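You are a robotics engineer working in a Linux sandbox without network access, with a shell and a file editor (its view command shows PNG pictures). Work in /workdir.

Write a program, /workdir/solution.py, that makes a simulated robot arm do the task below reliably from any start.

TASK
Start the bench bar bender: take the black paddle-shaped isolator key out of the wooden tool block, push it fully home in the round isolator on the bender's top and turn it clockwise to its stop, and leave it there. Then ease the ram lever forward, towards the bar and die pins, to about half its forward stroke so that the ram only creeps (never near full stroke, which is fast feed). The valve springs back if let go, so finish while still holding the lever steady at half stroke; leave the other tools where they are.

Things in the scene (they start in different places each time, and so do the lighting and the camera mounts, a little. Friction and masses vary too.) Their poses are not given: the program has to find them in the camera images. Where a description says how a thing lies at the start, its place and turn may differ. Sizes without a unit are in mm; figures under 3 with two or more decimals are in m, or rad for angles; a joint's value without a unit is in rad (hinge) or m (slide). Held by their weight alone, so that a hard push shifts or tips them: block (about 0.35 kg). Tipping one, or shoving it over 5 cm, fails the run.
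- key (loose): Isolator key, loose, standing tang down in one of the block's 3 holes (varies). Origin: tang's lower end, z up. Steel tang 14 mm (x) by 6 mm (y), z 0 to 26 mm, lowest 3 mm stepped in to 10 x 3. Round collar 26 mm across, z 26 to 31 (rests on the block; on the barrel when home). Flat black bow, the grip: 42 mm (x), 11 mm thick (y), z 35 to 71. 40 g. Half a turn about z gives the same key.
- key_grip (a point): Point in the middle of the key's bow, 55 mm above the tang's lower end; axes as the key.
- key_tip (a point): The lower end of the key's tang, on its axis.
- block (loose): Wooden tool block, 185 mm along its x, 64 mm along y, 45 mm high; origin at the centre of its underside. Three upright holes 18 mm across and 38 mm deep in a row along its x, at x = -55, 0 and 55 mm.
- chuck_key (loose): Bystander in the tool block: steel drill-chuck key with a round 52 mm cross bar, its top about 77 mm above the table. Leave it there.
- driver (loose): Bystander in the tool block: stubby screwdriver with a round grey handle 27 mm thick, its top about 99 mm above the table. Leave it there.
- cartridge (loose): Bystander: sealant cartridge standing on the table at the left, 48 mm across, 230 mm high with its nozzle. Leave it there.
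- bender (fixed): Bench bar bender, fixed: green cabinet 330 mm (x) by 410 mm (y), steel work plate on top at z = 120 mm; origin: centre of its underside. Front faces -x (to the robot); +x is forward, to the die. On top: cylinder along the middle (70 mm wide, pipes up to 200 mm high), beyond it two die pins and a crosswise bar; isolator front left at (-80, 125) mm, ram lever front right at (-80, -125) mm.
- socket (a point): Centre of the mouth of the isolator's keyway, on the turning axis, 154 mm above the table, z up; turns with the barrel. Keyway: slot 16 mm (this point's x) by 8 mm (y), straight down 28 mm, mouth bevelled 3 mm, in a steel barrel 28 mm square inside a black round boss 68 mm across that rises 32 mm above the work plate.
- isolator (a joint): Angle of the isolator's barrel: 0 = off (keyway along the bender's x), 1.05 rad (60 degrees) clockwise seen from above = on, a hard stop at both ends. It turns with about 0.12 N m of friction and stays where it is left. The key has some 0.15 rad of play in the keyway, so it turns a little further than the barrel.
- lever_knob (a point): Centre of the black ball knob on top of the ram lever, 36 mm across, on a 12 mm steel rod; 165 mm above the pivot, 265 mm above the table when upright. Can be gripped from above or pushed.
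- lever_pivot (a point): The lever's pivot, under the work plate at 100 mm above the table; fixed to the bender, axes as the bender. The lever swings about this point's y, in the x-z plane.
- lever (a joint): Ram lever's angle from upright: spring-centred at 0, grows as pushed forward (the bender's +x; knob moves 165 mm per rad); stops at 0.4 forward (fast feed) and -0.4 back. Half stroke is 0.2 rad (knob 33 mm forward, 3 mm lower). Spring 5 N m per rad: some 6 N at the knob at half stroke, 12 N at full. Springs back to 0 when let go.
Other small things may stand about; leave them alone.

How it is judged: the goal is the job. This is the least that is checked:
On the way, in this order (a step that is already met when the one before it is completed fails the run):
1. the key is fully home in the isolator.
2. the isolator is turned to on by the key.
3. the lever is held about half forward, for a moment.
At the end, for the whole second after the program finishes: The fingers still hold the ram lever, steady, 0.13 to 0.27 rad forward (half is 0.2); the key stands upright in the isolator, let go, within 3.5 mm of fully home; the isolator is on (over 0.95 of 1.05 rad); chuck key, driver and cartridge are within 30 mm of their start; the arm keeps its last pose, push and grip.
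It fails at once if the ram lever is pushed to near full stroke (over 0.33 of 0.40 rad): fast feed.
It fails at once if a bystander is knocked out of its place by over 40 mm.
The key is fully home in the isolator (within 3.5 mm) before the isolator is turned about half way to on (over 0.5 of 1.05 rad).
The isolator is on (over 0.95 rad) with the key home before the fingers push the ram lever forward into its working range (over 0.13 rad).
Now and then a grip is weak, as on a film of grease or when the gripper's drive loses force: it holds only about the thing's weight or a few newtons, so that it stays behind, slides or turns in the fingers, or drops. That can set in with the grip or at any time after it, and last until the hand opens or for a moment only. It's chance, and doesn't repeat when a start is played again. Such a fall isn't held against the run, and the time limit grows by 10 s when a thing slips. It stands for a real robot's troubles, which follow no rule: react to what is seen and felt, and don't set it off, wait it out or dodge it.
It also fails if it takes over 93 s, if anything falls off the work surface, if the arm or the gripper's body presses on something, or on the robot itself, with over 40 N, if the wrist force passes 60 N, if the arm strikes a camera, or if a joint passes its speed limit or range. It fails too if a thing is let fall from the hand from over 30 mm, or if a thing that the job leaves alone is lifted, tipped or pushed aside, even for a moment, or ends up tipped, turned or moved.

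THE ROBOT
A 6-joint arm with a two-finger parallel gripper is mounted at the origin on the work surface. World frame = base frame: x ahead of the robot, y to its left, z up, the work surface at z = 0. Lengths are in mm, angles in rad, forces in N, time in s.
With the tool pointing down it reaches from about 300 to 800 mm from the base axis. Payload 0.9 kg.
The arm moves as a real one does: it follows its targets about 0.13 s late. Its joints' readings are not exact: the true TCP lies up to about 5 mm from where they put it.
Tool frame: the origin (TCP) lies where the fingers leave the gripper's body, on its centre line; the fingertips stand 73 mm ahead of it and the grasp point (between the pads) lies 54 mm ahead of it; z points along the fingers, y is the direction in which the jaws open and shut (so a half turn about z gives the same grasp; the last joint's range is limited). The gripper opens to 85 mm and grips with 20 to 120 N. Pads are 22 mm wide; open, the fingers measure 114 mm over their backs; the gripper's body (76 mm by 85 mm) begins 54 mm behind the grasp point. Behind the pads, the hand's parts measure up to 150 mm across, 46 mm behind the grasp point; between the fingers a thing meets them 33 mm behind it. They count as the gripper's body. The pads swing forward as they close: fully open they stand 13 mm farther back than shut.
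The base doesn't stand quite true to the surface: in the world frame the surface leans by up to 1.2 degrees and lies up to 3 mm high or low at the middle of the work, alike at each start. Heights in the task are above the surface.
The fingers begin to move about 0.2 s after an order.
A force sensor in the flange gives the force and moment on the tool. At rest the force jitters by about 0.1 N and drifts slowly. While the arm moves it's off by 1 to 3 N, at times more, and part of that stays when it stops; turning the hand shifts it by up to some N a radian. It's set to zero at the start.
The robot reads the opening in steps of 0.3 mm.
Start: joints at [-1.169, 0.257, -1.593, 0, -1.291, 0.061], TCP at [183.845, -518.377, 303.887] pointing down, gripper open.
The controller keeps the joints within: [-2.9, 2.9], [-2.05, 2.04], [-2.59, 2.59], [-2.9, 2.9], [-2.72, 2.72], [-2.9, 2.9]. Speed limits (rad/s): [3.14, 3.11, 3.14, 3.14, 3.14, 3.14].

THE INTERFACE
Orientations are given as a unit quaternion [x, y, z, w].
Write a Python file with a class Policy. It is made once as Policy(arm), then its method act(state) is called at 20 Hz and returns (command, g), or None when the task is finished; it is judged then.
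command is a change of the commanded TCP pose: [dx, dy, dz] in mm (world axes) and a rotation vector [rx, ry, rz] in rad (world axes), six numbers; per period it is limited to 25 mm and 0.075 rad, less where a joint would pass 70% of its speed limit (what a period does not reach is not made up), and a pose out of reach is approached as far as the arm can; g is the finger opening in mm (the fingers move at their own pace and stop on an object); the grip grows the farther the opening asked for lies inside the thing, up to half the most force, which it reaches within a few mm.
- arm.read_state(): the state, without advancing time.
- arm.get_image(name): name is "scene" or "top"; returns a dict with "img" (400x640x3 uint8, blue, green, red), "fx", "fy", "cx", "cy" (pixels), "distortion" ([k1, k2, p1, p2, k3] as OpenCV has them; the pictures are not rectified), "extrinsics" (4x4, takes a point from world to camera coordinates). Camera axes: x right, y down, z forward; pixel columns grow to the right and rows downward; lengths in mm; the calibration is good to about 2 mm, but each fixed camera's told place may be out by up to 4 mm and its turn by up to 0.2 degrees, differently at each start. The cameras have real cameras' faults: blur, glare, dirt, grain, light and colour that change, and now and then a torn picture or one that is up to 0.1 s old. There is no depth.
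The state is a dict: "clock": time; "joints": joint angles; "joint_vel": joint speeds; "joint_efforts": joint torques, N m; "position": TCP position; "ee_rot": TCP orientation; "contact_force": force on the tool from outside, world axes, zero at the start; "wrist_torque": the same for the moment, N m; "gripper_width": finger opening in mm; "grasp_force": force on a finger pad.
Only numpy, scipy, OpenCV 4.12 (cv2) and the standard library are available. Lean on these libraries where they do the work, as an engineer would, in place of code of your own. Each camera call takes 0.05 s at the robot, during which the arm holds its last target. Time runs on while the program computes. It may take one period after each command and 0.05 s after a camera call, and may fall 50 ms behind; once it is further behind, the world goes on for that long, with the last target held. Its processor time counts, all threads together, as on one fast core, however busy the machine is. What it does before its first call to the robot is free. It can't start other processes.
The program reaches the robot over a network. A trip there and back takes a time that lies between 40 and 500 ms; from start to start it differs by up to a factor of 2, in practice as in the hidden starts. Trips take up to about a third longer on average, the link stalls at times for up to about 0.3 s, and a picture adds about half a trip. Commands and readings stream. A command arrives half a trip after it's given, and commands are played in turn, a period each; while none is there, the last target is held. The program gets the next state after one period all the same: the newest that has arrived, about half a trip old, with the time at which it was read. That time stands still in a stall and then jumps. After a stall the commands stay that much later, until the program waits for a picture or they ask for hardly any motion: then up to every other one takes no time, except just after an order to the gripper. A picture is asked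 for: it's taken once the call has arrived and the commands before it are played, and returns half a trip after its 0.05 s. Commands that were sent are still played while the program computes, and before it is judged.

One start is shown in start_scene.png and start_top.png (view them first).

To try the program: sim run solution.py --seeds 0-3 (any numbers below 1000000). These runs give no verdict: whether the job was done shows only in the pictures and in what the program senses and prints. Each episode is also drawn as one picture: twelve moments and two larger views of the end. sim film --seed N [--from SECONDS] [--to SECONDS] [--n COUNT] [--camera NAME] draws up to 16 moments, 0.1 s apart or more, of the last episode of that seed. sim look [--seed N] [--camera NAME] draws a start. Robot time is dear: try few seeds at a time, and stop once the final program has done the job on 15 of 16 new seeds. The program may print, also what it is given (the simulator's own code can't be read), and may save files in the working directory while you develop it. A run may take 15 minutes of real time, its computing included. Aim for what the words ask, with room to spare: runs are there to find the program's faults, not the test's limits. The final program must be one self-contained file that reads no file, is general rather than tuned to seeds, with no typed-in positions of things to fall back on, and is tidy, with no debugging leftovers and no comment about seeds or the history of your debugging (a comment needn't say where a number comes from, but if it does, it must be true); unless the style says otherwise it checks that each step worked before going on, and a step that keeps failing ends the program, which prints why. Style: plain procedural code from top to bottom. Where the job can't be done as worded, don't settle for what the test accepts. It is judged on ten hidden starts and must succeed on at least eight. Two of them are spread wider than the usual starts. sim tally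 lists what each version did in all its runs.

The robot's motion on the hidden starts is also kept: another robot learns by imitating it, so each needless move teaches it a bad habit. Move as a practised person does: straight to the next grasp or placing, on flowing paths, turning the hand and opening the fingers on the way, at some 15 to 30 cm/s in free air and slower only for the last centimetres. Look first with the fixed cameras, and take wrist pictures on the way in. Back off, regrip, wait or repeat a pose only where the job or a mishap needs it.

View /workdir/start_scene.png

View /workdir/start_top.png

```bash
cd /workdir; ls -la; sim --help; sim run --help; sim look --help; sim film --help; nproc; python3 -c "import matplotlib; print('mpl')"
```

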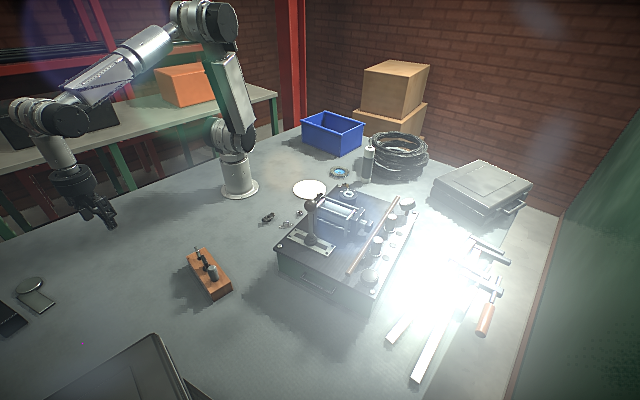

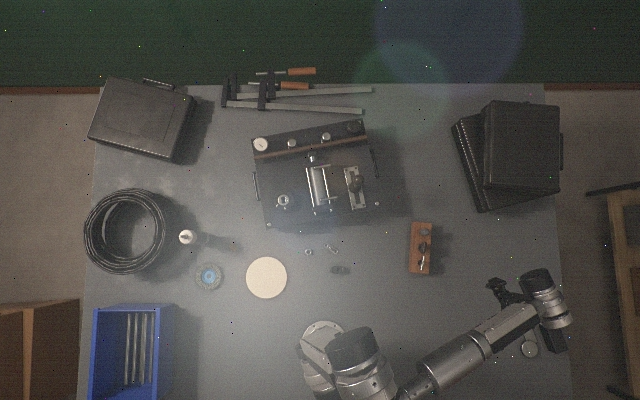

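```text
total 772
drwxr-xr-x  3 agent agent   4096 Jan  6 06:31 .
drwxr-xr-x 23 root  root    4096 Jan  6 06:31 ..
drwxr-xr-x  2 agent agent   4096 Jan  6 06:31 pics
-rw-r--r--  1 agent agent 326454 Jan  1  1970 start_scene.png
-rw-r--r--  1 agent agent 449644 Jan  1  1970 start_top.png
usage: sim [-h] {run,look,film,tally} ...

positional arguments:
  {run,look,film,tally}

options:
  -h, --help            show this help message and exit
usage: sim run [-h] [--seeds SEEDS] [--film] program

positional arguments:
  program

options:
  -h, --help     show this help message and exit
  --seeds SEEDS
  --film
usage: sim look [-h] [--seed SEED] [--camera CAMERA]

options:
  -h, --help       show this help message and exit
  --seed SEED
  --camera CAMERA
usage: sim film [-h] [--seed SEED] [--from START] [--to STOP] [--n N]
                [--camera CAMERA]

options:
  -h, --help       show this help message and exit
  --seed SEED
  --from START
  --to STOP
  --n N
  --camera CAMERA
4
Traceback (most recent call last):
  File "<string>", line 1, in <module>
    import matplotlib; print('mpl')
    ^^^^^^^^^^^^^^^^^
ModuleNotFoundError: No module named 'matplotlib'
```

```bash
cd /workdir; mkdir -p data; cat > grab.py <<'E'
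import numpy as np, pickle, time, os
class Policy:
    def __init__(s, arm):
        s.arm=arm
    def act(s, st):
        out={'state':st,'scene':[],'top':[]}
        for i in range(4):
            for n in ('scene','top'):
                out[n].append(s.arm.get_image(n))
        print(st, s.arm.read_state()['clock'])
        for n in ('scene','top'):
            print({k:v for k,v in out[n][0].items() if k!='img'})
        pickle.dump(out,open('data/g_%d.pkl'%time.time_ns(),'wb'))
        return None
E
sim run grab.py --seeds 0-1; ls data pics; python3 -c "import cv2,scipy,sys;print(cv2.__version__,scipy.__version__,sys.version)"
```

```text
seed 0: ran (3.14 s)
  peaks (forces smoothed over 0.04 s; joint_speed as a share of its limit): {'wrist_N': 0.06, 'joint_speed': 0.0}
  printed:
    {'clock': 0.0, 'joints': array([-1.16941767e+00,  2.57651339e-01, -1.59393855e+00,  6.76957489e-05,
           -1.29110028e+00,  6.05813069e-02]), 'joint_vel': array([ 0.00055396, -0.00046378, -0.00039854, -0.00050331, -0.00136821,
           -0.00037004]), 'joint_efforts': array([ 4.01048164e-01, -2.62309806e+01,  1.67462069e+01, -5.46454643e-01,
            1.73944397e-04,  2.17375315e-03]), 'position': array([ 183.76457018, -518.17398415,  303.35253496]), 'ee_rot': array([ 8.16768216e-01, -5.76965665e-01, -4.49435912e-04, -3.16549256e-04]), 'contact_force': array([0., 0., 0.]), 'wrist_torque': array([-3.24566077e-05, -4.56674840e-04,  2.76247360e-04]), 'grasp_force': 0.0, 'gripper_width': 85.37400000000001} 1.7833
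    {'fx': 275.22222222222223, 'fy': 275.22222222222223, 'cx': 319.5, 'cy': 199.5, 'distortion': array([-0.0033,  0.0014,  0.    ,  0.    ,  0.    ]), 'extrinsics': array([[ 7.28404278e-01,  6.85006938e-01, -1.38817782e-02,
            -3.51654888e+02],
           [ 4.14001845e-01, -4.56193274e-01, -7.87711984e-01,
            -7.55779539e+01],
           [-5.45920947e-01,  5.68025697e-01, -6.15887268e-01,
             1.31613893e+03],
           [ 0.00000000e+00,  0.00000000e+00,  0.00000000e+00,
             1.00000000e+00]])}
    {'fx': 360.09444444444443, 'fy': 359.6388888888889, 'cx': 323.3777777777778, 'cy': 199.73888888888888, 'distortion': array([-0.0562 ,  0.06441,  0.0006 ,  0.00081, -0.02084]), 'extrinsics': array([[ 1.25600970e-02, -9.99882091e-01,  8.83450177e-03,
            -2.20876174e+00],
           [-9.95892425e-01, -1.33013095e-02, -8.95620055e-02,
             5.04740888e+02],
           [ 8.96689558e-02, -7.67330592e-03, -9.95942066e-01,
             1.34345276e+03],
           [ 0.00000000e+00,  0.00000000e+00,  0.00000000e+00,
             1.00000000e+00]])}
seed 1: ran (3.03 s)
  peaks (forces smoothed over 0.04 s; joint_speed as a share of its limit): {'wrist_N': 0.06, 'joint_speed': 0.0}
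  printed:
    {'clock': 0.0, 'joints': array([-1.16940899e+00,  2.57659302e-01, -1.59395067e+00,  5.90474343e-05,
           -1.29109783e+00,  6.06042881e-02]), 'joint_vel': array([-3.44318497e-04,  1.69447337e-04, -2.06952527e-04, -1.67494184e-05,
            1.13142761e-03,  7.63385478e-04]), 'joint_efforts': array([ 4.02217934e-01, -2.62380542e+01,  1.67488767e+01, -5.45653550e-01,
            6.13483068e-03,  5.03936910e-03]), 'position': array([ 183.76592164, -518.16996969,  303.3431616 ]), 'ee_rot': array([ 8.16764779e-01, -5.76970523e-01, -4.59120987e-04, -3.17648180e-04]), 'contact_force': array([0., 0., 0.]), 'wrist_torque': array([0.00529312, 0.00352854, 0.00199451]), 'grasp_force': 0.0, 'gripper_width': 85.37400000000001} 1.6667
    {'fx': 275.22222222222223, 'fy': 275.22222222222223, 'cx': 319.5, 'cy': 199.5, 'distortion': array([-0.0033,  0.0014,  0.    ,  0.    ,  0.    ]), 'extrinsics': array([[ 7.51500652e-01,  6.58869993e-01, -3.37209494e-02,
            -3.74916678e+02],
           [ 4.06355349e-01, -5.02540588e-01, -7.63104375e-01,
            -9.25428223e+01],
           [-5.19732720e-01,  5.59770747e-01, -6.45394926e-01,
             1.28895953e+03],
           [ 0.00000000e+00,  0.00000000e+00,  0.00000000e+00,
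             1.00000000e+00]])}
    {'fx': 360.09444444444443, 'fy': 359.6388888888889, 'cx': 323.3777777777778, 'cy': 199.73888888888888, 'distortion': array([-0.0562 ,  0.06441,  0.0006 ,  0.00081, -0.02084]), 'extrinsics': array([[ 1.46840406e-02, -9.99306515e-01,  3.42179464e-02,
            -1.78352542e+01],
           [-9.95552133e-01, -1.77967800e-02, -9.25160806e-02,
             5.09115771e+02],
           [ 9.30608913e-02, -3.27072396e-02, -9.95123061e-01,
             1.32524353e+03],
           [ 0.00000000e+00,  0.00000000e+00,  0.00000000e+00,
             1.00000000e+00]])}
2 run
data:
g_1799217106735200378.pkl
g_1799217107160109362.pkl

pics:
4.12.0 1.16.1 3.13.15 (main, Aug  5 2026, 12:25:43) [GCC 15.3.0]
```

```bash
cd /workdir; sed -i '/print/d;/^        for n in (.scene.,.top.):$/d' grab.py; cat grab.py; sim run grab.py --seeds 2-15 | grep seed; ls -la data pics; sim look --seed 0 --camera top; ls pics
```

```text
import numpy as np, pickle, time, os
class Policy:
    def __init__(s, arm):
        s.arm=arm
    def act(s, st):
        out={'state':st,'scene':[],'top':[]}
        for i in range(4):
            for n in ('scene','top'):
                out[n].append(s.arm.get_image(n))
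        pickle.dump(out,open('data/g_%d.pkl'%time.time_ns(),'wb'))
        return None
seed 2: ran (3.62 s)
seed 3: ran (3.74 s)
seed 4: ran (3.23 s)
seed 5: ran (3.21 s)
seed 6: ran (3.57 s)
seed 7: ran (3.81 s)
seed 8: ran (3.37 s)
seed 9: ran (3.43 s)
seed 10: ran (3.62 s)
seed 11: ran (2.93 s)
seed 12: ran (3.03 s)
seed 13: ran (3.39 s)
seed 14: ran (2.99 s)
seed 15: ran (3.33 s)
data:
total 96072
drwxr-xr-x 2 agent agent    4096 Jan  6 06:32 .
drwxr-xr-x 4 agent agent    4096 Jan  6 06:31 ..
-rw-r--r-- 1 agent agent 6147497 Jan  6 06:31 g_1799217106735200378.pkl
-rw-r--r-- 1 agent agent 6147497 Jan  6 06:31 g_1799217107160109362.pkl
-rw-r--r-- 1 agent agent 6147497 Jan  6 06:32 g_1799217124737828764.pkl
-rw-r--r-- 1 agent agent 6147497 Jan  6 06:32 g_1799217125392626553.pkl
-rw-r--r-- 1 agent agent 6147497 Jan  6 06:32 g_1799217125575248423.pkl
-rw-r--r-- 1 agent agent 6147497 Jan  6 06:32 g_1799217125707293518.pkl
-rw-r--r-- 1 agent agent 6147497 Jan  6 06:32 g_1799217135999517619.pkl
-rw-r--r-- 1 agent agent 6147497 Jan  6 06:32 g_1799217136698280479.pkl
-rw-r--r-- 1 agent agent 6147497 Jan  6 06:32 g_1799217137307775595.pkl
-rw-r--r-- 1 agent agent 6147497 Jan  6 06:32 g_1799217137382523729.pkl
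-rw-r--r-- 1 agent agent 6147497 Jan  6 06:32 g_1799217146822279160.pkl
-rw-r--r-- 1 agent agent 6147497 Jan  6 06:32 g_1799217147540755504.pkl
-rw-r--r-- 1 agent agent 6147497 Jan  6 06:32 g_1799217147933143475.pkl
-rw-r--r-- 1 agent agent 6147497 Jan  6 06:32 g_1799217148320370202.pkl
-rw-r--r-- 1 agent agent 6147497 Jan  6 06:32 g_1799217154961538642.pkl
-rw-r--r-- 1 agent agent 6147497 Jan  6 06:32 g_1799217156252534335.pkl

pics:
total 8
drwxr-xr-x 2 agent agent 4096 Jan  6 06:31 .
drwxr-xr-x 4 agent agent 4096 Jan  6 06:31 ..
picture: /workdir/pics/look_1.png
look_1.png
```

```bash
cd /workdir; cat > common.py <<'E'
import numpy as np, cv2, pickle, glob
F=sorted(glob.glob('data/g_*.pkl'))
def load(i): return pickle.load(open(F[i],'rb'))
def proj(c,P):
    P=np.asarray(P,float); E=c['extrinsics']; q=P@E[:3,:3].T+E[:3,3]
    x=q[...,0]/q[...,2]; y=q[...,1]/q[...,2]; k1,k2,p1,p2,k3=c['distortion']
    r=x*x+y*y; d=1+r*(k1+r*(k2+r*k3))
    return np.stack([c['fx']*(x*d+2*p1*x*y+p2*(r+2*x*x))+c['cx'],c['fy']*(y*d+p1*(r+2*y*y)+2*p2*x*y)+c['cy']],-1)
def tile(L,n):
    while len(L)%n: L.append(L[0]*0)
    return np.vstack([np.hstack(L[i:i+n]) for i in range(0,len(L),n)])
E
python3 -c "
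from common import *
for n,(x0,x1,y0,y1) in (('top',(160,520,80,330)),('scene',(120,480,120,370))):
    L=[cv2.resize(load(i)[n][0]['img'][y0:y1,x0:x1],None,fx=1.35,fy=1.35,interpolation=cv2.INTER_CUBIC) for i in range(16)]
    cv2.imwrite('pics/all_%s.png'%n,tile(L,4))
"
```

View /workdir/pics/all_top.png

View /workdir/pics/all_scene.png

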